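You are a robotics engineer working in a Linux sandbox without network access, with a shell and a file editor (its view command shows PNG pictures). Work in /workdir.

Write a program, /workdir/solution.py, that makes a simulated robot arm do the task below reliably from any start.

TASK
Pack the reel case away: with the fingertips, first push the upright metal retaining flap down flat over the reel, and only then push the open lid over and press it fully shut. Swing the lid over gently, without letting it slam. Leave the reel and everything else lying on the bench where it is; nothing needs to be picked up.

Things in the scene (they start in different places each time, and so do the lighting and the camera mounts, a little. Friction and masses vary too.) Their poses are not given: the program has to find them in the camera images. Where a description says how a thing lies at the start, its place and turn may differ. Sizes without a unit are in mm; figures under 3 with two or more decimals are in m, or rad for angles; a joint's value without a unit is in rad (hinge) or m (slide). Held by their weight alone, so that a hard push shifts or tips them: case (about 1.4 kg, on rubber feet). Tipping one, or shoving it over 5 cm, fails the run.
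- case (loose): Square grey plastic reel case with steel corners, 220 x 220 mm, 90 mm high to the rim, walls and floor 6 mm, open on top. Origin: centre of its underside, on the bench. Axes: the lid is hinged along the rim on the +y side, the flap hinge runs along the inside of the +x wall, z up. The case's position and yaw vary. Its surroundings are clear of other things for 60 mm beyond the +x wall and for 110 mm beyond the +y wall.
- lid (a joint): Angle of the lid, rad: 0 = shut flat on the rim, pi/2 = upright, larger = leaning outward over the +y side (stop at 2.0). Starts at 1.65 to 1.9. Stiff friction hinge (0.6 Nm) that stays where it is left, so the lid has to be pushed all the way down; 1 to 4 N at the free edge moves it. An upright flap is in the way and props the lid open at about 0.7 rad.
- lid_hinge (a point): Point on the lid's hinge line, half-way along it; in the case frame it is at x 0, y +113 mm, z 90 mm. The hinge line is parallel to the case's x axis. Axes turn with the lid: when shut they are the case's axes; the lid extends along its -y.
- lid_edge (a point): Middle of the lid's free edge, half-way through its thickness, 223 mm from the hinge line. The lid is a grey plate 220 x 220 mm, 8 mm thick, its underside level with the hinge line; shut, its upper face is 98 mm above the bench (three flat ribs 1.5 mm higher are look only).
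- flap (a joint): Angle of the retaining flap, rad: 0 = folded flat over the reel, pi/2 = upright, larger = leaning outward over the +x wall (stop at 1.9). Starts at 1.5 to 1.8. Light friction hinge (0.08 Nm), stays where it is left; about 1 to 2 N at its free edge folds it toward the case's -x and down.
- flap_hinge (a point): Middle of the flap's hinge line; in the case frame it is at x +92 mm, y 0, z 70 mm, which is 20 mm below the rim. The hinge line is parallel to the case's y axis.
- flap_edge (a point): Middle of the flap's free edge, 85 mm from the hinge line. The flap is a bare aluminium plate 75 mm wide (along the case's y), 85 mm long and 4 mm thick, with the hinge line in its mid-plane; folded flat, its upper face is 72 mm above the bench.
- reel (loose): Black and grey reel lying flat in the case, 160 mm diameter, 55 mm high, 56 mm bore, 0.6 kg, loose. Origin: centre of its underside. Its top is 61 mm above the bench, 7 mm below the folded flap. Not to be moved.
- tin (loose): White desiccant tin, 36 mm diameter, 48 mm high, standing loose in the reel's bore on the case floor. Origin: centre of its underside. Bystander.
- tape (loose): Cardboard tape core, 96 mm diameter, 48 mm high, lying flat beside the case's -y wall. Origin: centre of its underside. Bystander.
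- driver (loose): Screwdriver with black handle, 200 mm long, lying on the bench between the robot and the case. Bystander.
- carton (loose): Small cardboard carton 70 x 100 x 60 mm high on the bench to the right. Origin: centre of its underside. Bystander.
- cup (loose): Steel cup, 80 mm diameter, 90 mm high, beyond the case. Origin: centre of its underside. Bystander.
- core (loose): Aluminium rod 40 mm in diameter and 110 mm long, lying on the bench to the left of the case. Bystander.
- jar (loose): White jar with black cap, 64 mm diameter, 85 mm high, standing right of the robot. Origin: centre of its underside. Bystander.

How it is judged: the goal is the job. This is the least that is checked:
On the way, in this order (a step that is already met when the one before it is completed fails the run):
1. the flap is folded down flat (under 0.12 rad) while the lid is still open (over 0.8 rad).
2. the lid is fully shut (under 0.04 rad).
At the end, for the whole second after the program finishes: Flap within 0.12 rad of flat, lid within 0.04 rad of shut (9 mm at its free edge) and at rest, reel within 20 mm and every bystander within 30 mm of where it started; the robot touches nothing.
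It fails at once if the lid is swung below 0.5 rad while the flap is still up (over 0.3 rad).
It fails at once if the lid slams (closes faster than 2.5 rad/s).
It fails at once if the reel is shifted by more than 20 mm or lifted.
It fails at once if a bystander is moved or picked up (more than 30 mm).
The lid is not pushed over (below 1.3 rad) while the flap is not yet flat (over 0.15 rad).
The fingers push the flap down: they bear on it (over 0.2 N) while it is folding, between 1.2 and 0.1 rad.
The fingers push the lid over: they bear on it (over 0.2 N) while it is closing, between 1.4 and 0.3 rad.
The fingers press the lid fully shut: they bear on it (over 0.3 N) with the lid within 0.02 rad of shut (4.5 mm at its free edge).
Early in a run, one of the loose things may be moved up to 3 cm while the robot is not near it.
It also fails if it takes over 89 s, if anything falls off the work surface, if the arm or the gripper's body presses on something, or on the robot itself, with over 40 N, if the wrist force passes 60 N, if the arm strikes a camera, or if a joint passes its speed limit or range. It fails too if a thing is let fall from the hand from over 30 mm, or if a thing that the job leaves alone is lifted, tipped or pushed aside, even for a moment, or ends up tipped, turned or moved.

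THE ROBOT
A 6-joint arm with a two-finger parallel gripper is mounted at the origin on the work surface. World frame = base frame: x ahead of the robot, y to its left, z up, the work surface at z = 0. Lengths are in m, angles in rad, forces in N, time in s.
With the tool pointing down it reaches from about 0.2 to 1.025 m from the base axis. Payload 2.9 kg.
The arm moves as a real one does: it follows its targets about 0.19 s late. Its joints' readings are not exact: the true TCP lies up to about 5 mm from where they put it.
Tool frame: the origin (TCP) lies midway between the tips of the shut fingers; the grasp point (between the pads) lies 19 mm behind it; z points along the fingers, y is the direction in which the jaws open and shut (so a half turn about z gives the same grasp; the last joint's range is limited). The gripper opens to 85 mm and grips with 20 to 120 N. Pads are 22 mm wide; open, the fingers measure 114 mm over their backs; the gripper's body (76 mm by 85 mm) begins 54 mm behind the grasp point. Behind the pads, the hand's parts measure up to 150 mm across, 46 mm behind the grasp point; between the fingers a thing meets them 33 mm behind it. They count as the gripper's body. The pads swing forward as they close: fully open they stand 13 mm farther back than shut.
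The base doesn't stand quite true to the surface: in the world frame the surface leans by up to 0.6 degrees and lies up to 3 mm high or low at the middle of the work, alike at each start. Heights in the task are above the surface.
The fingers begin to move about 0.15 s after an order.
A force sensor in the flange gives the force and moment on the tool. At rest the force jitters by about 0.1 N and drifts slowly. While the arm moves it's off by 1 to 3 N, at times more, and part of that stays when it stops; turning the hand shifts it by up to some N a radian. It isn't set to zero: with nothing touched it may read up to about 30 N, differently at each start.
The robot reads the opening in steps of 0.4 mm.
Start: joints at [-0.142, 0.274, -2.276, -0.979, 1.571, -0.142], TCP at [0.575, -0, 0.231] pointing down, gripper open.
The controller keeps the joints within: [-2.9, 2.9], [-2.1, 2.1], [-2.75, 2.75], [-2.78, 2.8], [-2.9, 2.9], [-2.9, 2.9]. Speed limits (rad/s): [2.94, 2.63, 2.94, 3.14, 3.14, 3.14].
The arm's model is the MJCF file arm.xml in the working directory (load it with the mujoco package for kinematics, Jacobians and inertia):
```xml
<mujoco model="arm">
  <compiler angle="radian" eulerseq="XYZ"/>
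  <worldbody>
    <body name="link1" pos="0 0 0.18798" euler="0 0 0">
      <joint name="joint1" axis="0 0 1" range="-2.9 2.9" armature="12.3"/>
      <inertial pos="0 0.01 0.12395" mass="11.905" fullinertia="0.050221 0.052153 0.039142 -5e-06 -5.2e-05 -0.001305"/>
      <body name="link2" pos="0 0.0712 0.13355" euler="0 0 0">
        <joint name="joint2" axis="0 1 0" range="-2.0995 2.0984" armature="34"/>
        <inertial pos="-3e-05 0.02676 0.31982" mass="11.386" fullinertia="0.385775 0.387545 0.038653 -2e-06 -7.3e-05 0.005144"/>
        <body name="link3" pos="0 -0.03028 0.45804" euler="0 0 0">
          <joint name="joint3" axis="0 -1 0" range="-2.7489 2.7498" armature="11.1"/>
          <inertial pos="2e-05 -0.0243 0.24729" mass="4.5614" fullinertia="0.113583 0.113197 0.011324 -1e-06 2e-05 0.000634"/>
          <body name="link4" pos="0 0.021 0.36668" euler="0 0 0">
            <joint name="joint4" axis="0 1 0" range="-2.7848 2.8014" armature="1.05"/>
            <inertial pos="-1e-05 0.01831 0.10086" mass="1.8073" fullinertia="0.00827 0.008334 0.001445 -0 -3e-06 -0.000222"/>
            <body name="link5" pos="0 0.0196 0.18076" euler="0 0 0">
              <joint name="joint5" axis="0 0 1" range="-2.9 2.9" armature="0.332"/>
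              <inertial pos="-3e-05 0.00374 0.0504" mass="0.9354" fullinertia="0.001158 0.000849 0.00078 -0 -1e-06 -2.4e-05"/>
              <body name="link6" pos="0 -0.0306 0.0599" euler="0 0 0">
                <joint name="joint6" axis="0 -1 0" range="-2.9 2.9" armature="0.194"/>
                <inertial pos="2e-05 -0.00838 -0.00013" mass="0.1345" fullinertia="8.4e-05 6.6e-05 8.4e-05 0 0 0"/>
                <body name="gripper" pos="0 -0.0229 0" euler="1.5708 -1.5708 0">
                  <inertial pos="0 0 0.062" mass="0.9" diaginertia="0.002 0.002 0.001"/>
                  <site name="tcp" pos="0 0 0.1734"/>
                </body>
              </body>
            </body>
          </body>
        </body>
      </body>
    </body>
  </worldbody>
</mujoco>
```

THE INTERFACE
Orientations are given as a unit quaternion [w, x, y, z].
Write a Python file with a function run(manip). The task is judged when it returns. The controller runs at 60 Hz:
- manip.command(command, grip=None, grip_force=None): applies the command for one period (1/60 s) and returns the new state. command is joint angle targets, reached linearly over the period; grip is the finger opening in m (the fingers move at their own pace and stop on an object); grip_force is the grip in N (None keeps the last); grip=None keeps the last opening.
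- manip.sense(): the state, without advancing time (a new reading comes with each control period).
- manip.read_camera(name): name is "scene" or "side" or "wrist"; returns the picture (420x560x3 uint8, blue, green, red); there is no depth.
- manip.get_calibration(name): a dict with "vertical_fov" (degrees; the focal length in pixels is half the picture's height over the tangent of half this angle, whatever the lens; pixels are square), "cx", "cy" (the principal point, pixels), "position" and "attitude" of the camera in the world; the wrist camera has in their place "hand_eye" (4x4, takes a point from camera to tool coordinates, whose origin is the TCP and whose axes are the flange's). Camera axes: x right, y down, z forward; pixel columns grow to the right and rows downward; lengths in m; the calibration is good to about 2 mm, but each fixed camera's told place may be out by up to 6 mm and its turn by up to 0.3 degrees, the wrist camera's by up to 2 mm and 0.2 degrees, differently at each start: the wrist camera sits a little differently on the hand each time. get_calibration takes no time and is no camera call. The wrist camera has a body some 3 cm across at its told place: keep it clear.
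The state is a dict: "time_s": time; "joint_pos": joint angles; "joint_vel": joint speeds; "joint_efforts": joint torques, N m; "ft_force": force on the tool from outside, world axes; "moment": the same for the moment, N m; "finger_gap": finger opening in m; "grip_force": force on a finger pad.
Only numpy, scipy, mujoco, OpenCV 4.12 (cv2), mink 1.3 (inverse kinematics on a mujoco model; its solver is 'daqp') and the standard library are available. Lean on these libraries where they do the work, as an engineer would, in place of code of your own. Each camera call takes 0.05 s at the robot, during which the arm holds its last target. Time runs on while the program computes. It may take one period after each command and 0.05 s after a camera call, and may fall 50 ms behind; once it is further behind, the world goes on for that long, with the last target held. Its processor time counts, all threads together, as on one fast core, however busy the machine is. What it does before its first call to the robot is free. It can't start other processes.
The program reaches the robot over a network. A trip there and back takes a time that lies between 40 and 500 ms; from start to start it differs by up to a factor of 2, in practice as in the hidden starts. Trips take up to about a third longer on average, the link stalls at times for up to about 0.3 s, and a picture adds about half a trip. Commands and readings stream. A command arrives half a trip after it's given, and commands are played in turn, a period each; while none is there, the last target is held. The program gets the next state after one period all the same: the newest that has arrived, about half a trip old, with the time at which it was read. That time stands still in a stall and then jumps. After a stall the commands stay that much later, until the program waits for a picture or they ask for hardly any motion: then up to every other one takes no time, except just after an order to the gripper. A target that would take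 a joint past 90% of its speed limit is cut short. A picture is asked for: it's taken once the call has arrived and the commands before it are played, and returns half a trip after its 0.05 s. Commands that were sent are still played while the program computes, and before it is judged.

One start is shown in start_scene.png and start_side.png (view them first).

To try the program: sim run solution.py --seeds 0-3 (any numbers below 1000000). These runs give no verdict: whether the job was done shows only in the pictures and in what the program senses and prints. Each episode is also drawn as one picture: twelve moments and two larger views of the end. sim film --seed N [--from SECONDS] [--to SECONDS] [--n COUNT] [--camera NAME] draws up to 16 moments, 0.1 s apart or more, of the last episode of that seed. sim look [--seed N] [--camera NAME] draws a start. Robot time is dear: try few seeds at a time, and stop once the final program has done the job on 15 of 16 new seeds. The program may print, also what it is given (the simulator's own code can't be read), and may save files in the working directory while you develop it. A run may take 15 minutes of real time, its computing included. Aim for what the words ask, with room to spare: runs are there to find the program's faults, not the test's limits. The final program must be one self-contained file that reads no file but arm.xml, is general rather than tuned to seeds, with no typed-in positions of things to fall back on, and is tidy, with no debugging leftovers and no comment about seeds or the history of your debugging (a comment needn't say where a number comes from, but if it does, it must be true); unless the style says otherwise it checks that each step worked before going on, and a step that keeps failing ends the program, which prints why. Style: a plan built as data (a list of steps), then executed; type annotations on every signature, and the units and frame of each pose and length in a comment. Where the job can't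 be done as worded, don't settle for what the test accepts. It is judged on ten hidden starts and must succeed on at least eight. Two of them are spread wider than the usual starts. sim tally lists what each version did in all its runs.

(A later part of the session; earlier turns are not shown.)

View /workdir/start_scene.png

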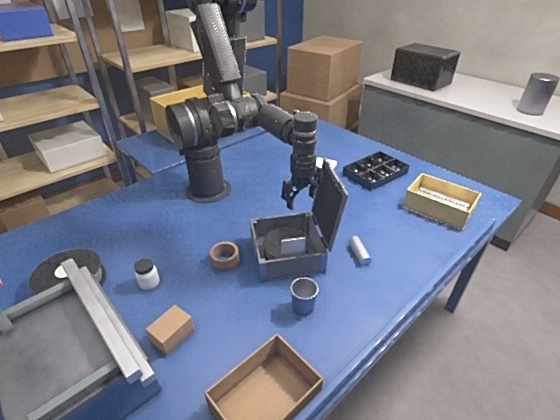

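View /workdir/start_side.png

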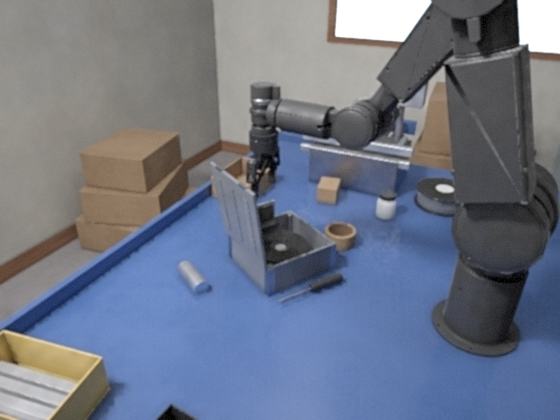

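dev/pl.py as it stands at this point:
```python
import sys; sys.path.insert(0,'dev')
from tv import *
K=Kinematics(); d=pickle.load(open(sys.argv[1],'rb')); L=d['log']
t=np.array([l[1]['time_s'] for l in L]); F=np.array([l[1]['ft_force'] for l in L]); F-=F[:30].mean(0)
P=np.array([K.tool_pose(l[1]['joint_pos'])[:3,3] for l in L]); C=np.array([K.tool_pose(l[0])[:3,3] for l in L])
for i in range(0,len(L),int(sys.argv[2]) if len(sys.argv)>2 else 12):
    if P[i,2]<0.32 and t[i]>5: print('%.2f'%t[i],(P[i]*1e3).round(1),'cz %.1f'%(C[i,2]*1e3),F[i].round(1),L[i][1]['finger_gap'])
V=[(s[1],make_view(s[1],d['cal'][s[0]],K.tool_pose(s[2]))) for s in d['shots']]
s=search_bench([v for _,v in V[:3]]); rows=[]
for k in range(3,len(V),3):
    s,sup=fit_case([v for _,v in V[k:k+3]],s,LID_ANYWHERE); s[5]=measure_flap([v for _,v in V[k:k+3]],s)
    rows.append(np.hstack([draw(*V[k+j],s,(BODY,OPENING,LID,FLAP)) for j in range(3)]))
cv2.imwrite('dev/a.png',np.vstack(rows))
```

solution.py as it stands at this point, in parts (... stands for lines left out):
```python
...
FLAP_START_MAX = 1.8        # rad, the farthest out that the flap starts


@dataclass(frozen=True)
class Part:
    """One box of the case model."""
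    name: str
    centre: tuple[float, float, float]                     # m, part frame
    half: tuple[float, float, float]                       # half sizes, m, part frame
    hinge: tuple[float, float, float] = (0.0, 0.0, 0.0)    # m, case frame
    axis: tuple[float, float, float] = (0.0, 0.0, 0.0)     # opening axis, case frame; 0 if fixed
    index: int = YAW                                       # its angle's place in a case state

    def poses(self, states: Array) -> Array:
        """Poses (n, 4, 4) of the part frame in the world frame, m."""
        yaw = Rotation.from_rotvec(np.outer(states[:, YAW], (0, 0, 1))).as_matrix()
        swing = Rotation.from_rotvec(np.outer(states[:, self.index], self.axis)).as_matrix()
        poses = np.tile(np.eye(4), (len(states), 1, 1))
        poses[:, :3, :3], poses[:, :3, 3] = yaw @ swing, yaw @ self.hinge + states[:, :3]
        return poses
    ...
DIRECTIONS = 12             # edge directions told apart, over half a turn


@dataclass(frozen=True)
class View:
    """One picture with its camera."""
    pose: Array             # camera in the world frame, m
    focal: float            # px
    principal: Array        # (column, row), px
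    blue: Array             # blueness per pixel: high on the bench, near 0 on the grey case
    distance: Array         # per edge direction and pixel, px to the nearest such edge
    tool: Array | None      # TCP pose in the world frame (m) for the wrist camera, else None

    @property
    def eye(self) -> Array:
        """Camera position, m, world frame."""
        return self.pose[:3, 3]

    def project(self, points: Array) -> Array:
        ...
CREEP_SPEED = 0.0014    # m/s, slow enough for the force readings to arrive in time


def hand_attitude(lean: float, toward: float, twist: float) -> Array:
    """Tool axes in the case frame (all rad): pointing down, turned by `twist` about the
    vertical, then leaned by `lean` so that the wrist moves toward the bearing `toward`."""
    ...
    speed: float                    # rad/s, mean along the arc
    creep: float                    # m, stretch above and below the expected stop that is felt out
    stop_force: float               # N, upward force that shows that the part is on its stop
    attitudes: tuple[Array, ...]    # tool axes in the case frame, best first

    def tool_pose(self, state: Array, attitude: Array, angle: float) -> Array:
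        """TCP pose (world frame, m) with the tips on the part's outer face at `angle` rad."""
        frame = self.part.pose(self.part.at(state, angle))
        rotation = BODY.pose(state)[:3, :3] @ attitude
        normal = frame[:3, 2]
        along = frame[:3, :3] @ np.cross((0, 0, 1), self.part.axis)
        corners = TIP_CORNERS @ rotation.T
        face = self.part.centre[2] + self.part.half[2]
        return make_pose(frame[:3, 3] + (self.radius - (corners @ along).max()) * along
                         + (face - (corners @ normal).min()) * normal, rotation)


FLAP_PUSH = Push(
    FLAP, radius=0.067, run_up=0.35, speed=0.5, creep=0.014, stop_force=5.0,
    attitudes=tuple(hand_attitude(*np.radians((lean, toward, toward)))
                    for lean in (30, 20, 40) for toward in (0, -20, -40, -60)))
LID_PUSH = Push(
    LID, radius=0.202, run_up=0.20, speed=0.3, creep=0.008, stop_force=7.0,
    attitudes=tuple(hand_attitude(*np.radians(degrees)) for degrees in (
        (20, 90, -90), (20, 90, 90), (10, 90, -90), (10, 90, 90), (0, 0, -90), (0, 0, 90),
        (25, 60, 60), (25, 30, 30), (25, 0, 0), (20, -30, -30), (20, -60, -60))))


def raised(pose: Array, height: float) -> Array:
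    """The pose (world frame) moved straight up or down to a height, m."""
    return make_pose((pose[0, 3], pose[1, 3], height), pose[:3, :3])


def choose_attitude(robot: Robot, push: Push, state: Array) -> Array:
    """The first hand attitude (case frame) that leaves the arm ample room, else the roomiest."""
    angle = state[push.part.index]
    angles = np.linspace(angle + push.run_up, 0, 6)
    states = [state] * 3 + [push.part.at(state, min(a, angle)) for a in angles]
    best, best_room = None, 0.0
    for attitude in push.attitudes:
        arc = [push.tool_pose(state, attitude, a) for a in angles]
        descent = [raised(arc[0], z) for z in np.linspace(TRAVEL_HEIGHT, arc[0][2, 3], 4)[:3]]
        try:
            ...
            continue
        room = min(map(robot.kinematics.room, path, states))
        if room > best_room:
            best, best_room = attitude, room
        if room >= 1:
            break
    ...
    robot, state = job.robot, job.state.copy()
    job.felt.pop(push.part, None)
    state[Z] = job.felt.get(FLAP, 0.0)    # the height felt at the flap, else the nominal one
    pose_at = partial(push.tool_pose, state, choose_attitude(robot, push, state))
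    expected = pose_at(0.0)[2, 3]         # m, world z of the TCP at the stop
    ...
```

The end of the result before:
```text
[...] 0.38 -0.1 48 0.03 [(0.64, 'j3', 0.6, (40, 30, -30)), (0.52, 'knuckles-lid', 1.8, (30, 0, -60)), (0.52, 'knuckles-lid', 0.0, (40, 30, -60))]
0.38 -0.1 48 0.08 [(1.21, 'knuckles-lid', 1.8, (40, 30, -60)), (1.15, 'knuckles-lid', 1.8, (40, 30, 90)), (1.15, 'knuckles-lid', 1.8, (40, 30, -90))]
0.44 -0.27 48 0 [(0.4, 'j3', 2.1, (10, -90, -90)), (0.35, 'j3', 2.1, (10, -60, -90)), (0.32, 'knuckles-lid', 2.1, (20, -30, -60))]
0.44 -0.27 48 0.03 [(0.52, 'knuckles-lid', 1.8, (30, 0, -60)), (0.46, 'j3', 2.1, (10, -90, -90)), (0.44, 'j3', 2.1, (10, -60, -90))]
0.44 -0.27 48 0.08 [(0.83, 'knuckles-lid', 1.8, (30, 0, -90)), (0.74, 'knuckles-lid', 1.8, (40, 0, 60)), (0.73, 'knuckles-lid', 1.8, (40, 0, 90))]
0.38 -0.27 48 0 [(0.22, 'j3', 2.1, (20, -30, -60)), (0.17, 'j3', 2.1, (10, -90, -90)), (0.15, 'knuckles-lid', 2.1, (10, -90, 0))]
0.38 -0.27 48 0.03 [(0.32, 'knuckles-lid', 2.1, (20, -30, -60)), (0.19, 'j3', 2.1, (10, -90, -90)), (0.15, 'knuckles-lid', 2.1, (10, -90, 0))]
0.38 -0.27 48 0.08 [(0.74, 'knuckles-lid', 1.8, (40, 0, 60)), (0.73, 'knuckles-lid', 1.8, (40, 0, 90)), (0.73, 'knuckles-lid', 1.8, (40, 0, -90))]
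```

```bash
cd /workdir; python - <<'E'
s=open('solution.py').read()
def rep(a,b):
    global s
    assert s.count(a)==1,(a,s.count(a)); s=s.replace(a,b)
a=s.index("def hand_attitude"); b=s.index("@dataclass(frozen=True)\nclass Push")
s=s[:a]+'''@dataclass(frozen=True)
class Stance:
    """How the hand is held during a push, in the case frame, starting from pointing down."""
    lean: float           # degrees from the vertical
    toward: float         # degrees, bearing toward which the wrist leans
    twist: float          # degrees, turn about the vertical before leaning
    shift: float = 0.0    # m, along the case's x from the middle of the lid

    def axes(self) -> Array:
        """The tool's axes in the case frame."""
        angles = (self.toward, self.lean, self.twist - self.toward)
        return Rotation.from_euler("ZYZ", angles, degrees=True).as_matrix() @ DOWN


'''+s[b:]
rep("    attitudes: tuple[Array, ...]    # tool axes in the case frame, best first","    stances: tuple[Stance, ...]     # best first")
rep("state: Array, attitude: Array, angle","state: Array, stance: Stance, angle")
rep("""        rotation = BODY.pose(state)[:3, :3] @ attitude
""","""        case_axes = BODY.pose(state)[:3, :3]
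        rotation = case_axes @ stance.axes()
""")
rep("""        return make_pose(frame[:3, 3] + (self.radius - (corners @ along).max()) * along
""","""        return make_pose(frame[:3, 3] + stance.shift * case_axes[:, 0]
                         + (self.radius - (corners @ along).max()) * along
""")
a=s.index("FLAP_PUSH = "); b=s.index("def raised")
s=s[:a]+'''FLAP_PUSH = Push(
    FLAP, radius=0.067, run_up=0.35, speed=0.5, creep=0.014, stop_force=5.0,
    stances=tuple(Stance(lean, toward, twist=toward)
                  for lean in (30, 20, 40) for toward in (0, -20, -40, -60)))
LID_PUSH = Push(
    LID, radius=0.202, run_up=0.20, speed=0.3, creep=0.008, stop_force=7.0,
    stances=tuple(Stance(*angles, shift) for shift in (0.0, 0.07) for angles in (
        (20, 90, -90), (20, 90, 90), (10, 90, -90), (10, 90, 90), (0, 0, -90), (0, 0, 90),
        (25, 60, 60), (25, 30, 30), (30, 30, -60), (30, 0, -75), (20, -30, -60))))


'''+s[b:]
rep("def choose_attitude(robot: Robot, push: Push, state: Array) -> Array:","def choose_stance(robot: Robot, push: Push, state: Array) -> Stance:")
rep("The first hand attitude (case frame) that leaves","The first stance that leaves")
rep("for attitude in push.attitudes:","for stance in push.stances:")
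rep("push.tool_pose(state, attitude, a)","push.tool_pose(state, stance, a)")
rep("= attitude, room","= stance, room")
rep("choose_attitude(robot","choose_stance(robot")
open('solution.py','w').write(s)
E
sed -i 's/choose_attitude/choose_stance/;s/push.attitudes/push.stances/' dev/tr.py; python dev/tr.py | grep -v "lid #[0-3] 1.0"
mk(){ (cat solution.py; echo "import dataclasses as _d; PLAN[4]=_d.replace(PLAN[4],act=partial(swing_down,push=_d.replace(LID_PUSH,stances=(LID_PUSH.stances[$1],))))"; cat dev/wrap.py) > dev/run.py; }
mk 20; sim run dev/run.py --seeds 20; python dev/pl.py dev/data/r36265.pkl 15 | awk '$1>33' | head -45;  sim film --seed 20 --from 34 --to 43 --n 12 --camera scene
```

```text
0.38 -0.27 -48 ['view 1.0', 'flap #0 1.0', 'view 1.0', 'lid #6 1.0'] 0.1
0.38 -0.27 -20 ['view 1.0', 'flap #0 1.0', 'view 1.0', 'lid #6 1.0'] 0.11
0.38 -0.27 20 ['view 1.0', 'flap #1 1.0', 'view 1.0', 'lid #19 1.0'] 0.16
0.38 -0.27 48 ['view 1.0', 'flap #2 1.0', 'view 1.0', 'lid #20 0.4'] 0.16
0.38 -0.1 -48 ['view 1.0', 'flap #0 1.0', 'view 1.0', 'lid #8 1.0'] 0.11
0.38 -0.1 -20 ['view 1.0', 'flap #0 1.0', 'view 1.0', 'lid #8 1.0'] 0.11
0.38 -0.1 20 ['view 1.0', 'flap #0 1.0', 'view 1.0', 'lid #19 1.0'] 0.16
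0.38 -0.1 48 ['view 1.0', 'flap #1 1.0', 'view 1.0', 'lid #20 0.5'] 0.17
0.38 0.17 -48 ['view 1.0', 'flap #0 1.0', 'view 1.0', 'lid #17 1.0'] 0.15
0.38 0.17 -20 ['view 1.0', 'flap #0 1.0', 'view 1.0', 'lid #8 1.0'] 0.11
0.38 0.17 20 ['view 1.0', 'flap #0 1.0', 'view 1.0', 'lid #8 1.0'] 0.11
0.38 0.17 48 ['view 1.0', 'flap #0 1.0', 'view 1.0', 'lid #8 1.0'] 0.11
0.44 -0.27 20 ['view 1.0', 'flap #1 1.0', 'view 1.0', 'lid #8 1.0'] 0.12
0.44 -0.27 48 ['view 1.0', 'flap #2 1.0', 'view 1.0', 'lid #20 0.5'] 0.16
0.44 -0.1 -48 ['view 1.0', 'flap #0 1.0', 'view 1.0', 'lid #6 1.0'] 0.1
0.44 -0.1 -20 ['view 1.0', 'flap #0 1.0', 'view 1.0', 'lid #6 1.0'] 0.1
0.44 -0.1 20 ['view 1.0', 'flap #0 1.0', 'view 1.0', 'lid #8 1.0'] 0.11
0.44 -0.1 48 ['view 1.0', 'flap #1 1.0', 'view 1.0', 'lid #19 1.0'] 0.16
0.44 0.17 -48 ['view 1.0', 'flap #0 1.0', 'view 1.0', 'lid #6 1.0'] 0.09
0.44 0.17 -20 ['view 1.0', 'flap #0 1.0', 'view 1.0', 'lid #6 1.0'] 0.1
0.44 0.17 20 ['view 1.0', 'flap #0 1.0', 'view 1.0', 'lid #6 1.0'] 0.09
0.44 0.17 48 ['view 1.0', 'flap #0 1.0', 'view 1.0', 'lid #6 1.0'] 0.09
0.5 -0.27 20 ['view 1.0', 'flap #1 1.0', 'view 1.0', 'lid #8 1.0'] 0.12
0.5 -0.27 48 ['view 1.0', 'flap #2 1.0', 'view 1.0', 'lid #20 0.5'] 0.18
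0.5 -0.1 20 ['view 1.0', 'flap #0 1.0', 'view 1.0', 'lid #6 1.0'] 0.1
0.5 -0.1 48 ['view 1.0', 'flap #1 1.0', 'view 1.0', 'lid #19 1.0'] 0.17
seed 20: ran (57.64 s, 3.65 s of it while the program computed)
  peaks (forces smoothed over 0.04 s; joint_speed as a share of its limit): {'wrist_N': 22.92, 'joint_speed': 0.47}
  printed:
    case at (0.561, -0.044) m, yaw 0.460 rad, lid 1.903 rad; 85% of its edges found
    case at (0.559, -0.045) m, yaw 0.457 rad, lid 1.922 rad; 82% of its edges found
    flap's stop felt +4.4 mm from expected
    case at (0.559, -0.045) m, yaw 0.459 rad, lid 1.926 rad; 83% of its edges found
    flap seen at 0.00 rad
    lid's stop felt +1.2 mm from expected
    case at (0.559, -0.045) m, yaw 0.462 rad, lid -0.010 rad; 82% of its edges found
    done: the flap is flat and the lid is shut
    dev/data/r36265.pkl
seed 20 drawn, picture: /workdir/pics/film_11_20.png
1 run
35.74 [519.1 192.9 296.1] cz 250.5 [ 4.2 -0.1 -1.8] 0.0
35.99 [518.6 192.8 264.4] cz 248.3 [ 3.2  0.7 -1.9] 0.0
36.24 [519.  192.9 249.8] cz 248.3 [ 3.9  0.1 -1.5] 0.0
36.49 [519.8 193.2 249.1] cz 248.3 [ 3.4 -0.2 -1.6] 0.0
36.74 [519.3 193.6 248.9] cz 249.5 [ 3.5  0.  -1.4] 0.0
36.99 [519.3 193.6 248.9] cz 252.5 [ 3.3  0.  -1.4] 0.0
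37.24 [519.4 193.5 248.9] cz 256.8 [ 3.5 -0.  -1.3] 0.0
37.49 [519.9 188.5 249.7] cz 262.3 [ 3.2  0.1 -2.2] 0.0
37.74 [524.6 181.2 254.7] cz 268.5 [ 3.2  0.7 -1.6] 0.0
37.99 [529.2 173.2 263.8] cz 275.0 [ 3.5 -0.1 -1.5] 0.0
38.24 [534.  163.5 270.2] cz 281.2 [ 1.7  3.5 -1.8] -0.0
38.49 [540.1 151.3 276.8] cz 286.6 [ 2.1  1.8 -4.7] -0.0
38.74 [546.9 137.4 282.7] cz 290.8 [ 1.4  2.4 -4.2] -0.0
38.99 [554.8 121.7 288.7] cz 293.3 [ 1.6  2.5 -4.8] -0.0
39.24 [563.5 104.4 295.1] cz 292.6 [ 1.7  2.2 -4. ] -0.0
39.49 [572.8  85.6 295.6] cz 288.2 [2.  2.5 1.8] 0.0
39.74 [580.9  66.2 291.1] cz 281.3 [2.2 2.1 1.4] 0.0
39.99 [591.1  46.7 285.9] cz 272.1 [ 0.4  1.4 -0.6] 0.0
40.24 [601.   27.8 278.3] cz 261.0 [ 0.   1.5 -0.6] 0.0
40.49 [610.    9.9 268.7] cz 248.2 [ 0.5  1.6 -1.1] -0.0
40.74 [618.3  -6.7 257.2] cz 233.9 [ 0.8  1.6 -0.4] -0.0
40.99 [626.3 -21.8 244.4] cz 218.7 [ 0.6  2.1 -1.4] -0.0
41.24 [634.2 -35.3 230.9] cz 202.9 [ 1.1  1.9 -0.3] -0.0
41.49 [640.  -47.  215.6] cz 187.2 [4.7 0.7 0.4] -0.0
41.74 [643.3 -56.5 198.5] cz 172.0 [4.7 0.7 0.5] -0.0
41.99 [646.8 -64.2 182.6] cz 157.8 [4.7 0.  0.6] 0.0
42.24 [649.6 -70.1 167.6] cz 145.0 [ 3.7  1.1 -0.8] 0.0
42.49 [651.7 -74.6 153.7] cz 134.1 [3.4 1.4 0.1] 0.0
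42.74 [653.3 -77.9 141.6] cz 125.4 [ 2.7  1.9 -0.3] 0.0
42.99 [654.3 -80.  131.3] cz 119.2 [ 3.2  1.1 -0.3] -0.0
43.24 [655.  -81.3 123.4] cz 115.8 [ 2.5  0.9 -0.8] -0.0
43.49 [655.4 -81.9 118.1] cz 115.2 [ 2.5  1.3 -0.5] -0.0
43.74 [655.5 -82.2 115.6] cz 115.2 [ 2.9  0.7 -0.4] -0.0
43.99 [655.6 -82.3 115.4] cz 114.9 [ 2.4  0.9 -0.2] -0.0
44.24 [655.6 -82.2 115.2] cz 114.6 [ 2.9  0.7 -0.5] -0.0
44.49 [655.6 -82.3 114.8] cz 114.2 [ 2.7  0.5 -0.2] -0.0
44.74 [655.5 -82.3 114.5] cz 113.9 [2.7 0.4 0. ] -0.0
44.99 [655.6 -82.3 114.1] cz 113.5 [ 2.5  0.3 -0.1] -0.0
45.24 [655.6 -82.3 113.8] cz 113.2 [2.9 0.2 0.4] -0.0
45.49 [655.6 -82.3 113.4] cz 112.8 [ 2.8 -0.1  0.3] -0.0
45.74 [655.6 -82.3 113.1] cz 112.5 [3.3 0.1 0.2] -0.0
45.99 [655.6 -82.2 112.7] cz 112.1 [ 3.3 -0.1 -0.1] -0.0
46.24 [655.6 -82.2 112.4] cz 111.8 [3.2 0.2 0.1] -0.0
46.49 [655.5 -82.3 112. ] cz 111.4 [ 3.  -0.2  0.1] -0.0
46.74 [655.6 -82.3 111.6] cz 111.1 [ 3.  -0.3  0. ] -0.0
picture: /workdir/pics/part_1_20.png
```

View /workdir/pics/part_1_20.png

```bash
cd /workdir; cat solution.py; awk 'length>100' solution.py
```

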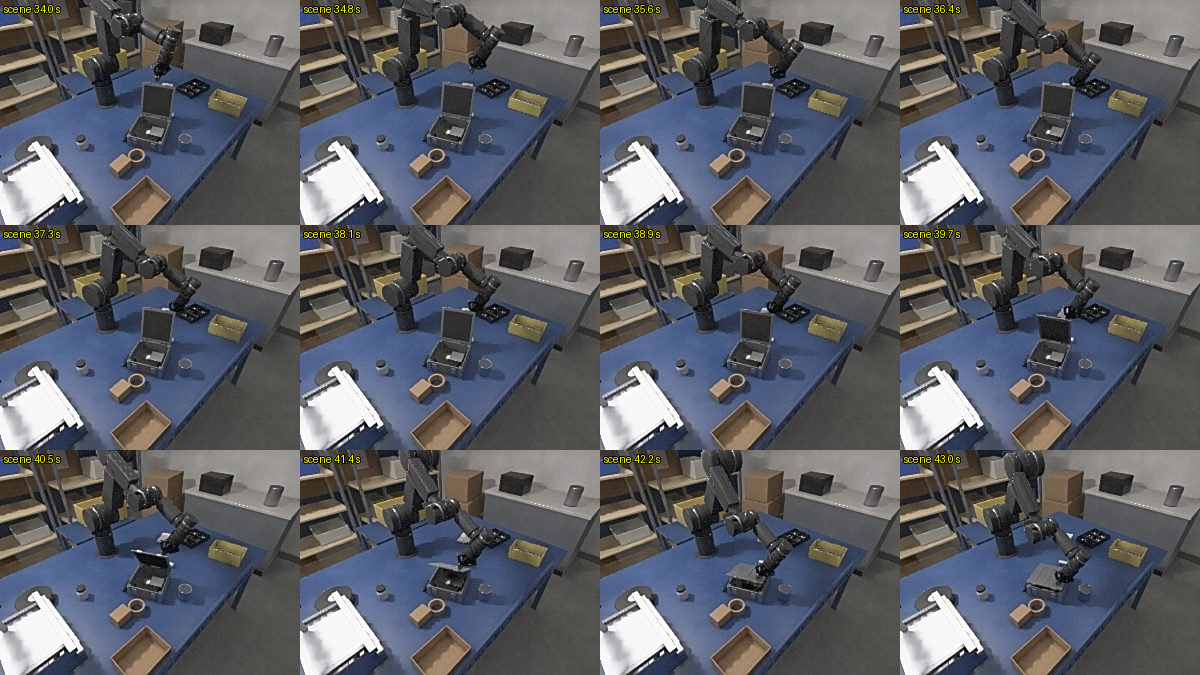

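```text
"""Pack the reel case away: fold the retaining flap flat, then push the lid shut.

The case is found by fitting a model of three boxes (body, lid, flap) to the edges
in the pictures. The shut fingertips then follow an arc about each hinge and creep
the last stretch until the force sensor feels the stop. PLAN lists the steps.

Units: m, rad, N, s; px in pictures. A pose is a 4x4 matrix. Frames:
  world  robot base: x ahead, y left, z up, bench at z = 0
  case   centre of the case's underside: flap hinge at +x, lid hinge at +y, z up
  part   on a hinge line, turning with the part; the case's axes when the part is down
  tool   TCP between the shut fingertips: z along the fingers, y across the jaws
"""
from __future__ import annotations

import itertools
from collections import deque
from dataclasses import dataclass, field
from functools import cache, partial
from typing import Any, Callable, Sequence

import cv2
import mink
import mujoco
import numpy as np
from scipy.interpolate import make_interp_spline
from scipy.ndimage import map_coordinates
from scipy.optimize import brentq, differential_evolution
from scipy.spatial.transform import Rotation, Slerp

Array = np.ndarray


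class StepFailed(Exception):
    """A step did not do what it should; the message says why."""


def make_pose(position: Sequence[float], rotation: Array) -> Array:
    """Pose from a position (m) and a rotation matrix, both in the same frame."""
    pose = np.eye(4)
    pose[:3, :3], pose[:3, 3] = rotation, position
    return pose


# ------------------------------------------------------------------ the case

# A case state is (x, y, z, yaw, lid, flap): the origin (m) and yaw (rad) in the world frame,
# then the two hinge angles (rad). Several states are the rows of an array.
X, Y, Z, YAW, LID_ANGLE, FLAP_ANGLE = range(6)
LID_OPEN = (1.55, 2.0)      # rad, round the range in which the lid starts
LID_ANYWHERE = (0.0, 2.0)   # rad, between its stops
FLAP_START_MAX = 1.8        # rad, the farthest out that the flap starts


@dataclass(frozen=True)
class Part:
    """One box of the case model."""
    name: str
    centre: tuple[float, float, float]                     # m, part frame
    half: tuple[float, float, float]                       # half sizes, m, part frame
    hinge: tuple[float, float, float] = (0.0, 0.0, 0.0)    # m, case frame
    axis: tuple[float, float, float] = (0.0, 0.0, 0.0)     # opening axis, case frame; 0 if fixed
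    index: int = YAW                                       # its angle's place in a case state

    def poses(self, states: Array) -> Array:
        """Poses (n, 4, 4) of the part frame in the world frame, m."""
        yaw = Rotation.from_rotvec(np.outer(states[:, YAW], (0, 0, 1))).as_matrix()
        swing = Rotation.from_rotvec(np.outer(states[:, self.index], self.axis)).as_matrix()
        poses = np.tile(np.eye(4), (len(states), 1, 1))
        poses[:, :3, :3], poses[:, :3, 3] = yaw @ swing, yaw @ self.hinge + states[:, :3]
        return poses

    def pose(self, state: Array) -> Array:
        """Pose of the part frame in the world frame, m."""
        return self.poses(state[None])[0]

    def at(self, state: Array, angle: float) -> Array:
        """The case state with this part turned to the angle (rad)."""
        turned = state.copy()
        turned[self.index] = angle
        return turned


BODY = Part("case", (0, 0, 0.045), (0.110, 0.110, 0.045))
OPENING = Part("opening", (0, 0, 0.090), (0.104, 0.104, 0.0))    # the inside of the rim
LID = Part("lid", (0, -0.113, 0.004), (0.110, 0.110, 0.004),
           (0, 0.113, 0.090), (-1, 0, 0), LID_ANGLE)
FLAP = Part("flap", (-0.0425, 0, 0), (0.0425, 0.0375, 0.002),
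            (0.092, 0, 0.070), (0, 1, 0), FLAP_ANGLE)
# What the shut hand hides from the wrist camera; here the part frame is the tool frame.
HAND_PARTS = (Part("fingers", (0, 0, -0.028), (0.012, 0.015, 0.029)),
              Part("knuckles", (0, 0, -0.095), (0.018, 0.070, 0.040)))


# ------------------------------------------------------------------ vision

SEARCH_X = (0.30, 0.90)     # m, world frame: the stretch of bench searched for the case
SEARCH_Y = (-0.45, 0.45)    # m, world frame
MIN_SUPPORT = 0.63          # share of the model's edges that must be found in the pictures
DIRECTIONS = 12             # edge directions told apart, over half a turn


@dataclass(frozen=True)
class View:
    """One picture with its camera."""
    pose: Array             # camera in the world frame, m
    focal: float            # px
    principal: Array        # (column, row), px
    blue: Array             # blueness per pixel: high on the bench, near 0 on the grey case
    distance: Array         # per edge direction and pixel, px to the nearest such edge
    tool: Array | None      # TCP pose in the world frame (m) for the wrist camera, else None

    @property
    def eye(self) -> Array:
        """Camera position, m, world frame."""
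        return self.pose[:3, 3]

    def project(self, points: Array) -> Array:
        """Pixels (column, row) of world points (m)."""
        local = (points - self.eye) @ self.pose[:3, :3]
        return self.focal * local[..., :2] / np.maximum(local[..., 2:], 1e-3) + self.principal

    def crosses(self, points: Array, part: Part, poses: Array) -> Array:
        """Whether the sight lines to world points (n, k, 3; m) pass through a part's box,
        given the part's world poses (n or 1, 4, 4; m)."""
        start = (self.eye - poses[:, None, :3, 3]) @ poses[:, :3, :3] - part.centre
        rays = (points - self.eye) @ poses[:, :3, :3] + 1e-12
        middle, spread = -start / rays, np.abs((np.array(part.half) + 1e-6) / rays)
        enter, leave = (middle - spread).max(-1), (middle + spread).min(-1)
        return (enter < leave) & (enter < 0.9995) & (leave > 0)

    def shows(self, points: Array) -> Array:
        """Whether world points (n, k, 3; m) are in the picture and not behind the hand."""
        pixels = self.project(points)
        shown = ((pixels > 1) & (pixels < np.array(self.blue.shape[::-1]) - 2)).all(-1)
        if self.tool is not None:
            for part in HAND_PARTS:
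                shown &= ~self.crosses(points, part, self.tool[None])
        return shown

    def edge_distance(self, points: Array, along: Array) -> Array:
        """Px from world points (m) to the nearest edge that runs along the given world vectors."""
        pixels = self.project(points)
        run = self.project(points + 0.001 * along) - pixels
        direction = np.round(np.arctan2(run[:, 1], run[:, 0]) / np.pi * DIRECTIONS) % DIRECTIONS
        return map_coordinates(self.distance, (direction, pixels[:, 1], pixels[:, 0]), order=1)


def edge_distances(light: Array, blue: Array) -> Array:
    """Per direction and pixel, px to the nearest edge in log brightness or in blueness."""
    channels = np.dstack([light, 2.5 * blue, np.zeros_like(blue)]) * 500
    dx, dy = (cv2.Sobel(channels, cv2.CV_32F, *order) for order in ((1, 0), (0, 1)))
    edges = cv2.Canny(dx.astype(np.int16), dy.astype(np.int16), 90, 200, L2gradient=True) > 0
    # Doubled angle of the edge's run, so that opposite gradients count alike.
    doubled = np.arctan2(-2 * (dx * dy).sum(-1), (dy ** 2 - dx ** 2).sum(-1))
    maps = []
    for k in range(DIRECTIONS):
        aligned = np.cos(doubled - 2 * np.pi * k / DIRECTIONS) > np.cos(2.4 * np.pi / DIRECTIONS)
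        maps.append(cv2.distanceTransform(np.uint8(~(edges & aligned)), cv2.DIST_L2, 3))
    return np.array(maps)


def make_view(picture: Array, calibration: dict[str, Any], tool: Array) -> View:
    """View from a BGR picture, its calibration and the TCP's world pose (m) at the time."""
    on_hand = "hand_eye" in calibration
    if on_hand:
        pose = tool @ np.asarray(calibration["hand_eye"])
    else:
        attitude = Rotation.from_quat(calibration["attitude"], scalar_first=True)
        pose = make_pose(calibration["position"], attitude.as_matrix())
    smooth = cv2.GaussianBlur(picture.astype(np.float32), (0, 0), 0.8)
    blue = (smooth[..., 0] - smooth[..., 2]) / (smooth[..., 0] + smooth[..., 2] + 30)
    return View(pose=pose,
                focal=picture.shape[0] / 2 / np.tan(np.radians(calibration["vertical_fov"]) / 2),
                principal=np.array([calibration["cx"], calibration["cy"]]),
                blue=blue,
                distance=edge_distances(np.log(smooth.mean(axis=2) + 30), blue),
                tool=tool if on_hand else None)


@cache
def box_edges(part: Part, spacing: float) -> tuple[Array, Array]:
    """Points (m) about `spacing` m apart on a part's edges, and the edges' directions;
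    both in the part frame."""
    axes, half, rows = np.eye(3), np.array(part.half), []
    for k, side_a, side_b in itertools.product(range(3), (-1, 1), (-1, 1)):
        count = round(2 * half[k] / spacing)
        for i in range(count):
            share = (2 * i + 1) / count - 1
            place = side_a * axes[k - 1] + side_b * axes[k - 2] + share * axes[k]
            rows.append((part.centre + half * place, axes[k]))
    points, along = np.unique(rows, axis=0).transpose(1, 0, 2)
    return points, along


def visible_edges(view: View, part: Part, poses: dict[Part, Array],
                  spacing: float) -> tuple[Array, Array, Array]:
    """The edge samples of a part that a view shows, given the parts' world poses (m) per state:
    the number of each sample's state, its world point (m) and its edge's world direction."""
    points, along = (e @ poses[part][:, :3, :3].transpose(0, 2, 1)
                     for e in box_edges(part, spacing))
    points += poses[part][:, None, :3, 3]
    hidden = view.crosses(points, BODY, poses[BODY])
    if part is FLAP:
        hidden &= ~view.crosses(points, OPENING, poses[BODY])
        hidden |= view.crosses(points, FLAP, poses[FLAP])
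    shown = view.shows(points) & ~hidden & ~view.crosses(points, LID, poses[LID])
    return np.nonzero(shown)[0], points[shown], along[shown]


def edge_support(views: Sequence[View], states: Array, parts: Sequence[Part],
                 spacing: float, blur: float) -> Array:
    """Per state, the share of the parts' visible edges that lie on edges in the pictures.
    `spacing` (m) is between samples. `blur` (px) is the misfit allowed in the wrist picture;
    the fixed cameras, whose calibration is less exact, are allowed at least 2.5 px."""
    poses = {part: part.poses(states) for part in {BODY, LID, *parts}}
    votes, samples = np.zeros(len(states)), np.ones(len(states))
    for view, part in itertools.product(views, parts):
        owner, points, along = visible_edges(view, part, poses, spacing)
        allowed, weight = (max(blur, 2.5), 0.5) if view.tool is None else (blur, 1.0)
        vote = 1 / (1 + (view.edge_distance(points, along) / allowed) ** 2)
        votes += weight * np.bincount(owner, vote, len(states))
        samples += weight * np.bincount(owner, minlength=len(states))
    return votes / samples


def fit_case(views: Sequence[View], guess: Array,
             lid_range: tuple[float, float]) -> tuple[Array, float]:
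    """The best case state near a guess with the lid within a range (rad), and its edge support.
    The search is wide enough to catch a case that has been nudged since the guess."""
    def cost(trials: Array, spacing: float, blur: float) -> Array:
        states = np.column_stack([trials.T, np.full(trials.shape[1], guess[FLAP_ANGLE])])
        return -edge_support(views, states, (BODY, OPENING, LID), spacing, blur)

    state = guess[:FLAP_ANGLE]
    height_range = (-0.008, 0.008)    # m, world z of the case's underside
    # A wide pass, then a fine one: reach in m and rad, sample spacing in m, blur in px.
    for shift, turn, spacing, blur in ((0.040, 0.25, 0.044, 4.0), (0.008, 0.05, 0.022, 1.5)):
        bounds = [(state[X] - shift, state[X] + shift), (state[Y] - shift, state[Y] + shift),
                  height_range, (state[YAW] - turn, state[YAW] + turn), lid_range]
        result = differential_evolution(
            cost, bounds, args=(spacing, blur), strategy="randtobest1bin", popsize=10, maxiter=30,
            tol=0.002, polish=False, vectorized=True, updating="deferred",
            rng=np.random.default_rng(0))
        state = result.x
        lid_range = (state[LID_ANGLE] - 0.1, state[LID_ANGLE] + 0.1)
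    return np.append(state, guess[FLAP_ANGLE]), -result.fun


def search_bench(views: Sequence[View]) -> Array:
    """Rough case state from a search over the bench and over every yaw."""
    places = np.array(list(itertools.product(np.arange(*SEARCH_X, 0.015),
                                             np.arange(*SEARCH_Y, 0.015), [0.0])))    # m, world
    # Points (m, about the case's origin) that are inside the case whatever its yaw.
    core = np.array([(0.09 * np.cos(a), 0.09 * np.sin(a), z)
                     for a in np.arange(8) * np.pi / 4 for z in (0.02, 0.08)])
    points = places[:, None] + core
    bench_like = np.zeros(len(places))
    for view in views:
        pixels = view.project(points)
        blue = map_coordinates(view.blue, (pixels[..., 1], pixels[..., 0]), order=0)
        bench_like += np.where(view.shows(points), np.clip(blue, 0.1, 0.35), 0.25).mean(axis=1)
    yaws = np.radians(np.arange(-180, 180, 8))
    states = np.array([(*place, yaw, np.mean(LID_OPEN), FLAP_START_MAX)
                       for place in places[np.argsort(bench_like)[:150]] for yaw in yaws])
    return states[np.argmax(edge_support(views, states, (BODY, LID), spacing=0.073, blur=5.0))]


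def measure_flap(views: Sequence[View], state: Array) -> float:
    """The flap's angle (rad) in views of a case whose state is otherwise known."""
    states = np.array([FLAP.at(state, angle) for angle in np.arange(-0.1, 1.91, 0.02)])
    support = edge_support(views, states, (FLAP,), spacing=0.005, blur=1.5)
    return states[np.argmax(support), FLAP_ANGLE]


# ------------------------------------------------------------------ the arm

RATE = 60                   # commands per s
JOINT_SPEED_MAX = 1.5       # rad/s, about half the joints' limits
BUMP_FORCE = 20.0           # N, more than this means that the hand has run into something
DOWN = np.diag([1.0, -1.0, -1.0])    # tool axes when pointing down, wrist camera toward +x
TIP_CORNERS = np.array([(x, y, 0) for x in (-0.011, 0.011)
                        for y in (-0.007, 0.007)])    # shut fingertips, m, tool frame

# Capsules round the arm: body, the two ends (m, body frame), radius (m).
CAPSULES = {
    "column": ("link1", (0, 0, -0.15), (0, 0, 0.14), 0.10),
    "upper_arm": ("link2", (0, 0.03, 0), (0, 0.03, 0.458), 0.08),
    "forearm": ("link3", (0, -0.02, 0.05), (0, -0.02, 0.367), 0.055),
    "wrist_joint": ("link4", (0, -0.05, 0), (0, 0.03, 0), 0.055),
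    "wrist": ("link4", (0, 0.02, 0), (0, 0.02, 0.24), 0.048),
    "hand": ("gripper", (0, 0, -0.08), (0, 0, 0.06), 0.045),
    "knuckles": ("gripper", (0, -0.05, 0.095), (0, 0.05, 0.095), 0.022),
    "camera": ("gripper", (0.068, 0.021, 0.03), (0.04, 0.021, 0.03), 0.022),
< truncated lines 294-371 >
...ue([self.reading["time_s"]], maxlen=4)         # s, of the last readings

    def tool_pose(self) -> Array:
        """Measured TCP pose, world frame, m."""
        return self.kinematics.tool_pose(self.reading["joint_pos"])

    def target_pose(self) -> Array:
        """Commanded TCP pose, world frame, m."""
        return self.kinematics.tool_pose(self.target)

    def force(self) -> Array:
        """Smoothed force on the tool since it was last zeroed, N, world frame."""
        return np.mean(self.forces, axis=0) - self.force_zero

    def link_stalled(self) -> bool:
        """Whether the last few periods have brought no new reading."""
        return self.stamps[0] == self.stamps[-1]

    def zero_force(self) -> None:
        self.force_zero = np.mean(self.forces, axis=0)

    def send(self, joints: Array) -> None:
        """Command joint angles (rad) for one period, with the fingers shut."""
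        self.target = joints
        self.reading = self.manip.command(joints, grip=0.0)
        self.forces.append(self.reading["ft_force"])
        self.stamps.append(self.reading["time_s"])

    def hold(self, duration: float) -> None:
        """Keep the target until the readings have moved on by `duration` s."""
        end = self.reading["time_s"] + duration
        while self.reading["time_s"] < end:
            self.send(self.target)

    def settle(self) -> None:
        """Wait until the arm has come to rest at its target."""
        end = self.reading["time_s"] + 2.0
        while self.reading["time_s"] < end and (
                np.abs(self.reading["joint_pos"] - self.target).max() > 0.003
                or np.abs(self.reading["joint_vel"]).max() > 0.01):
            self.send(self.target)

    def follow(self, poses: Sequence[Array], duration: float, limit: float = BUMP_FORCE) -> bool:
        """Run through evenly spaced TCP poses (world frame, m) in about `duration` s.
        Backs up and returns False if the force passes `limit` N."""
        knots = self.kinematics.solve(poses, self.target)
        steepest = np.abs(np.diff(knots, axis=0)).max() * (len(knots) - 1)
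        progress = eased(max(duration, 1.5 * steepest / JOINT_SPEED_MAX))
        path = make_interp_spline(np.linspace(0, 1, len(knots)), knots)(progress)
        for sent, joints in enumerate(path):
            self.send(joints)
            if np.linalg.norm(self.force()) > limit:
                for earlier in path[:sent][::-1][:RATE]:
                    self.send(earlier)
                return False
        return True

    def move(self, goal: Array, speed: float = 0.25, limit: float = BUMP_FORCE) -> None:
        """Move the TCP straight to a pose (world frame, m) at a mean `speed` (m/s)."""
        start = self.target_pose()
        turn = Rotation.from_matrix([start[:3, :3], goal[:3, :3]])
        shares = np.linspace(0, 1, 16)
        poses = [make_pose(start[:3, 3] + share * (goal[:3, 3] - start[:3, 3]), rotation)
                 for share, rotation in zip(shares, Slerp([0, 1], turn)(shares).as_matrix())]
        duration = max(0.6, np.linalg.norm(goal[:3, 3] - start[:3, 3]) / speed,
                       (turn[0].inv() * turn[1]).magnitude() / 0.9)
        if not self.follow(poses, duration, limit):
            raise StepFailed("the hand ran into something")

    def look(self) -> list[View]:
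        """Pictures from all three cameras, with the arm at rest; the wrist's comes first."""
        self.settle()
        views = []
        for name in ("wrist", "scene", "side"):
            picture = self.manip.read_camera(name)
            self.reading = self.manip.sense()
            views.append(make_view(picture, self.manip.get_calibration(name), self.tool_pose()))
        return views


# ------------------------------------------------------------------ pushing

TRAVEL_HEIGHT = 0.38    # m, world z at which the TCP passes well over the open lid
CREEP_SPEED = 0.0014    # m/s, slow enough for the force readings to arrive in time


@dataclass(frozen=True)
class Stance:
    """How the hand is held during a push, in the case frame, starting from pointing down."""
    lean: float           # degrees from the vertical
    toward: float         # degrees, bearing toward which the wrist leans
    twist: float          # degrees, turn about the vertical before leaning
    shift: float = 0.0    # m, along the case's x from the middle of the lid

    def axes(self) -> Array:
        """The tool's axes in the case frame."""
        angles = (self.toward, self.lean, self.twist - self.toward)
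        return Rotation.from_euler("ZYZ", angles, degrees=True).as_matrix() @ DOWN


@dataclass(frozen=True)
class Push:
    """How the fingertips swing one part down."""
    part: Part
    radius: float                   # m, from the hinge line to the fingertips' outer edge
    run_up: float                   # rad, how far behind the part the arc begins
    speed: float                    # rad/s, mean along the arc
    creep: float                    # m, stretch above and below the expected stop that is felt out
    stop_force: float               # N, upward force that shows that the part is on its stop
    stances: tuple[Stance, ...]     # best first

    def tool_pose(self, state: Array, stance: Stance, angle: float) -> Array:
        """TCP pose (world frame, m) with the tips on the part's outer face at `angle` rad."""
        frame = self.part.pose(self.part.at(state, angle))
        case_axes = BODY.pose(state)[:3, :3]
        rotation = case_axes @ stance.axes()
        normal = frame[:3, 2]
        along = frame[:3, :3] @ np.cross((0, 0, 1), self.part.axis)
        corners = TIP_CORNERS @ rotation.T
        face = self.part.centre[2] + self.part.half[2]
        return make_pose(frame[:3, 3] + stance.shift * case_axes[:, 0]
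                         + (self.radius - (corners @ along).max()) * along
                         + (face - (corners @ normal).min()) * normal, rotation)


FLAP_PUSH = Push(
    FLAP, radius=0.067, run_up=0.35, speed=0.5, creep=0.014, stop_force=5.0,
    stances=tuple(Stance(lean, toward, twist=toward)
                  for lean in (30, 20, 40) for toward in (0, -20, -40, -60)))
LID_PUSH = Push(
    LID, radius=0.202, run_up=0.20, speed=0.3, creep=0.008, stop_force=7.0,
    stances=tuple(Stance(*angles, shift) for shift in (0.0, 0.07) for angles in (
        (20, 90, -90), (20, 90, 90), (10, 90, -90), (10, 90, 90), (0, 0, -90), (0, 0, 90),
        (25, 60, 60), (25, 30, 30), (30, 30, -60), (30, 0, -75), (20, -30, -60))))


def raised(pose: Array, height: float) -> Array:
    """The pose (world frame) moved straight up or down to a height, m."""
    return make_pose((pose[0, 3], pose[1, 3], height), pose[:3, :3])


def choose_stance(robot: Robot, push: Push, state: Array) -> Stance:
    """The first stance that leaves the arm ample room, else the roomiest."""
    angle = state[push.part.index]
    angles = np.linspace(angle + push.run_up, 0, 6)
    states = [state] * 3 + [push.part.at(state, min(a, angle)) for a in angles]
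    best, best_room = None, 0.0
    for stance in push.stances:
        arc = [push.tool_pose(state, stance, a) for a in angles]
        descent = [raised(arc[0], z) for z in np.linspace(TRAVEL_HEIGHT, arc[0][2, 3], 4)[:3]]
        try:
            path = robot.kinematics.solve(descent + arc, robot.target)
        except StepFailed:
            continue
        room = min(map(robot.kinematics.room, path, states))
        if room > best_room:
            best, best_room = stance, room
        if room >= 1:
            break
    if best is None:
        raise StepFailed(f"the arm has no room to push the {push.part.name}")
    return best


def press_to_stop(robot: Robot, floor: float, stop_force: float) -> float | None:
    """Creep down until `stop_force` N push back with the arm held still. Returns the TCP's
    world z (m) there, or None if nothing was felt down to world z = `floor` m."""
    start = robot.target_pose()
    lowest = robot.kinematics.solve([raised(start, floor)], robot.target)[0]
    periods = round(abs(start[2, 3] - floor) / CREEP_SPEED * RATE)
    for joints in np.linspace(robot.target, lowest, periods):
        robot.send(joints)
        while robot.link_stalled():
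            robot.send(joints)
        if robot.force()[2] > stop_force:
            robot.hold(0.2)
            if robot.force()[2] > stop_force:
                return robot.tool_pose()[2, 3]
    return None


# ------------------------------------------------------------------ the steps

# TCP poses (world frame, m) that overlook the bench; each search takes the next one.
SURVEY_POSES = tuple(make_pose((0.50, y, 0.52), DOWN) for y in (0.0, -0.18, 0.18))
# TCP pose (case frame, m) from which the wrist camera sees the whole rim and the flap's slope.
INSPECT_POSE = make_pose((-0.04, -0.11, TRAVEL_HEIGHT), DOWN)
LAST_RETRY = 63.0    # s, a retry begun later would not end within the time allowed
# Largest angles (rad) in the pictures that confirm a part as down, once its stop has been felt.
FLAP_SEEN_FLAT = 0.15
LID_SEEN_SHUT = 0.06


@dataclass
class Job:
    """What the steps share."""
    robot: Robot
    views: list[View] = field(default_factory=list)              # the latest pictures
    state: Array = field(default_factory=lambda: np.zeros(6))    # case state fitted to them
    support: float = 0.0        # share of the model's edges found in them
    searches: int = 0           # searches of the whole bench so far
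    # For each part whose stop was felt, the world z (m) of the case's underside that this implies.
    felt: dict[Part, float] = field(default_factory=dict)


def shut_fingers(job: Job) -> None:
    job.robot.hold(1.0)
    job.robot.zero_force()


def lift_hand(job: Job) -> None:
    """Go straight up to travel height, easing off slowly from whatever is touched."""
    pose = job.robot.target_pose()
    if pose[2, 3] < TRAVEL_HEIGHT - 0.010:
        job.robot.move(raised(pose, pose[2, 3] + 0.008), speed=0.010, limit=np.inf)
        job.robot.move(raised(pose, TRAVEL_HEIGHT), speed=0.15, limit=np.inf)


def find_case(job: Job) -> None:
    """Search the whole bench for the case."""
    lift_hand(job)
    job.robot.move(SURVEY_POSES[job.searches % len(SURVEY_POSES)])
    job.searches += 1
    job.views = job.robot.look()
    job.state, job.support = fit_case(job.views, search_bench(job.views), LID_OPEN)


def measure_case(job: Job, lid_range: tuple[float, float]) -> None:
    """Fit the case anew from close above it, with the lid within a range (rad)."""
    lift_hand(job)
    job.robot.move(BODY.pose(job.state) @ INSPECT_POSE)
    job.views = job.robot.look()
    job.state, job.support = fit_case(job.views, job.state, lid_range)


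def look_again(job: Job) -> None:
    """Step back and see where the case and its lid now are."""
    measure_case(job, LID_ANYWHERE)
    check_case_seen(job)


def swing_down(job: Job, push: Push) -> None:
    """Come down behind a part, swing it along its arc, press it on its stop and look at it."""
    robot, state = job.robot, job.state.copy()
    job.felt.pop(push.part, None)
    state[Z] = job.felt.get(FLAP, 0.0)    # the height felt at the flap, else the nominal one
    pose_at = partial(push.tool_pose, state, choose_stance(robot, push, state))
    expected = pose_at(0.0)[2, 3]         # m, world z of the TCP at the stop

    def above_creep(angle: float) -> float:
        """TCP height (m) at an angle (rad) over the height at which the creep begins."""
        return pose_at(angle)[2, 3] - expected - push.creep

    first = state[push.part.index] + push.run_up
    last = brentq(above_creep, 0.0, 1.0)
    arc = [pose_at(angle) for angle in np.linspace(first, last, 60)]

    robot.move(raised(arc[0], TRAVEL_HEIGHT))
    robot.move(arc[0], speed=0.10)
    robot.settle()
    robot.zero_force()
    if not robot.follow(arc, max(1.0, (first - last) / push.speed)):
        raise StepFailed(f"the {push.part.name} jammed on its way down")
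    robot.settle()
    height = press_to_stop(robot, expected - push.creep, push.stop_force)
    if height is not None:
        job.felt[push.part] = state[Z] + height - expected
        print(f"{push.part.name}'s stop felt {1000 * (height - expected):+.1f} mm from expected")
    look_again(job)


def check_fingers_shut(job: Job) -> None:
    if job.robot.reading["finger_gap"] > 0.004:
        raise StepFailed("the fingers have not shut")


def check_case_seen(job: Job) -> None:
    x, y, _, yaw, lid, _ = job.state
    print(f"case at ({x:.3f}, {y:.3f}) m, yaw {yaw:.3f} rad, lid {lid:.3f} rad; "
          f"{job.support:.0%} of its edges found")
    if job.support < MIN_SUPPORT:
        raise StepFailed("the pictures do not show the case clearly")


def check_flap_flat(job: Job) -> None:
    angle = measure_flap(job.views, job.state)
    print(f"flap seen at {angle:.2f} rad")
    if FLAP not in job.felt:
        raise StepFailed("the flap's stop was not felt")
    if angle > FLAP_SEEN_FLAT:
        raise StepFailed("the flap does not look flat")


def check_lid_shut(job: Job) -> None:
    if LID not in job.felt:
        raise StepFailed("the lid's stop was not felt")
    if job.state[LID_ANGLE] > LID_SEEN_SHUT:
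        raise StepFailed("the lid does not look shut")


@dataclass(frozen=True)
class Step:
    """One entry of the plan. Each of its functions may raise StepFailed."""
    name: str
    act: Callable[[Job], None]
    check: Callable[[Job], None]
    before_retry: Callable[[Job], None] | None = None
    tries: int = 3


PLAN = [
    Step("shut the fingers", shut_fingers, check_fingers_shut),
    Step("find the case", find_case, check_case_seen),
    Step("measure the case", partial(measure_case, lid_range=LID_OPEN),
         check_case_seen, before_retry=find_case),
    Step("fold the flap flat", partial(swing_down, push=FLAP_PUSH),
         check_flap_flat, before_retry=look_again),
    Step("push the lid shut", partial(swing_down, push=LID_PUSH),
         check_lid_shut, before_retry=look_again),
]


def carry_out(step: Step, job: Job) -> bool:
    """Try a step until its check passes; False if it keeps failing."""
    for attempt in range(1, step.tries + 1):
        try:
            if attempt > 1 and step.before_retry:
                step.before_retry(job)
            step.act(job)
            step.check(job)
            return True
        except StepFailed as reason:
            print(f"'{step.name}' failed (try {attempt} of {step.tries}): {reason}")
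        if job.robot.reading["time_s"] > LAST_RETRY:
            print("there is no time for another try")
            break
    return False


def run(manip: Any) -> None:
    job = Job(Robot(manip))
    for step in PLAN:
        if not carry_out(step, job):
            print(f"stopping: could not {step.name}")
            lift_hand(job)
            return
    print("done: the flap is flat and the lid is shut")
```

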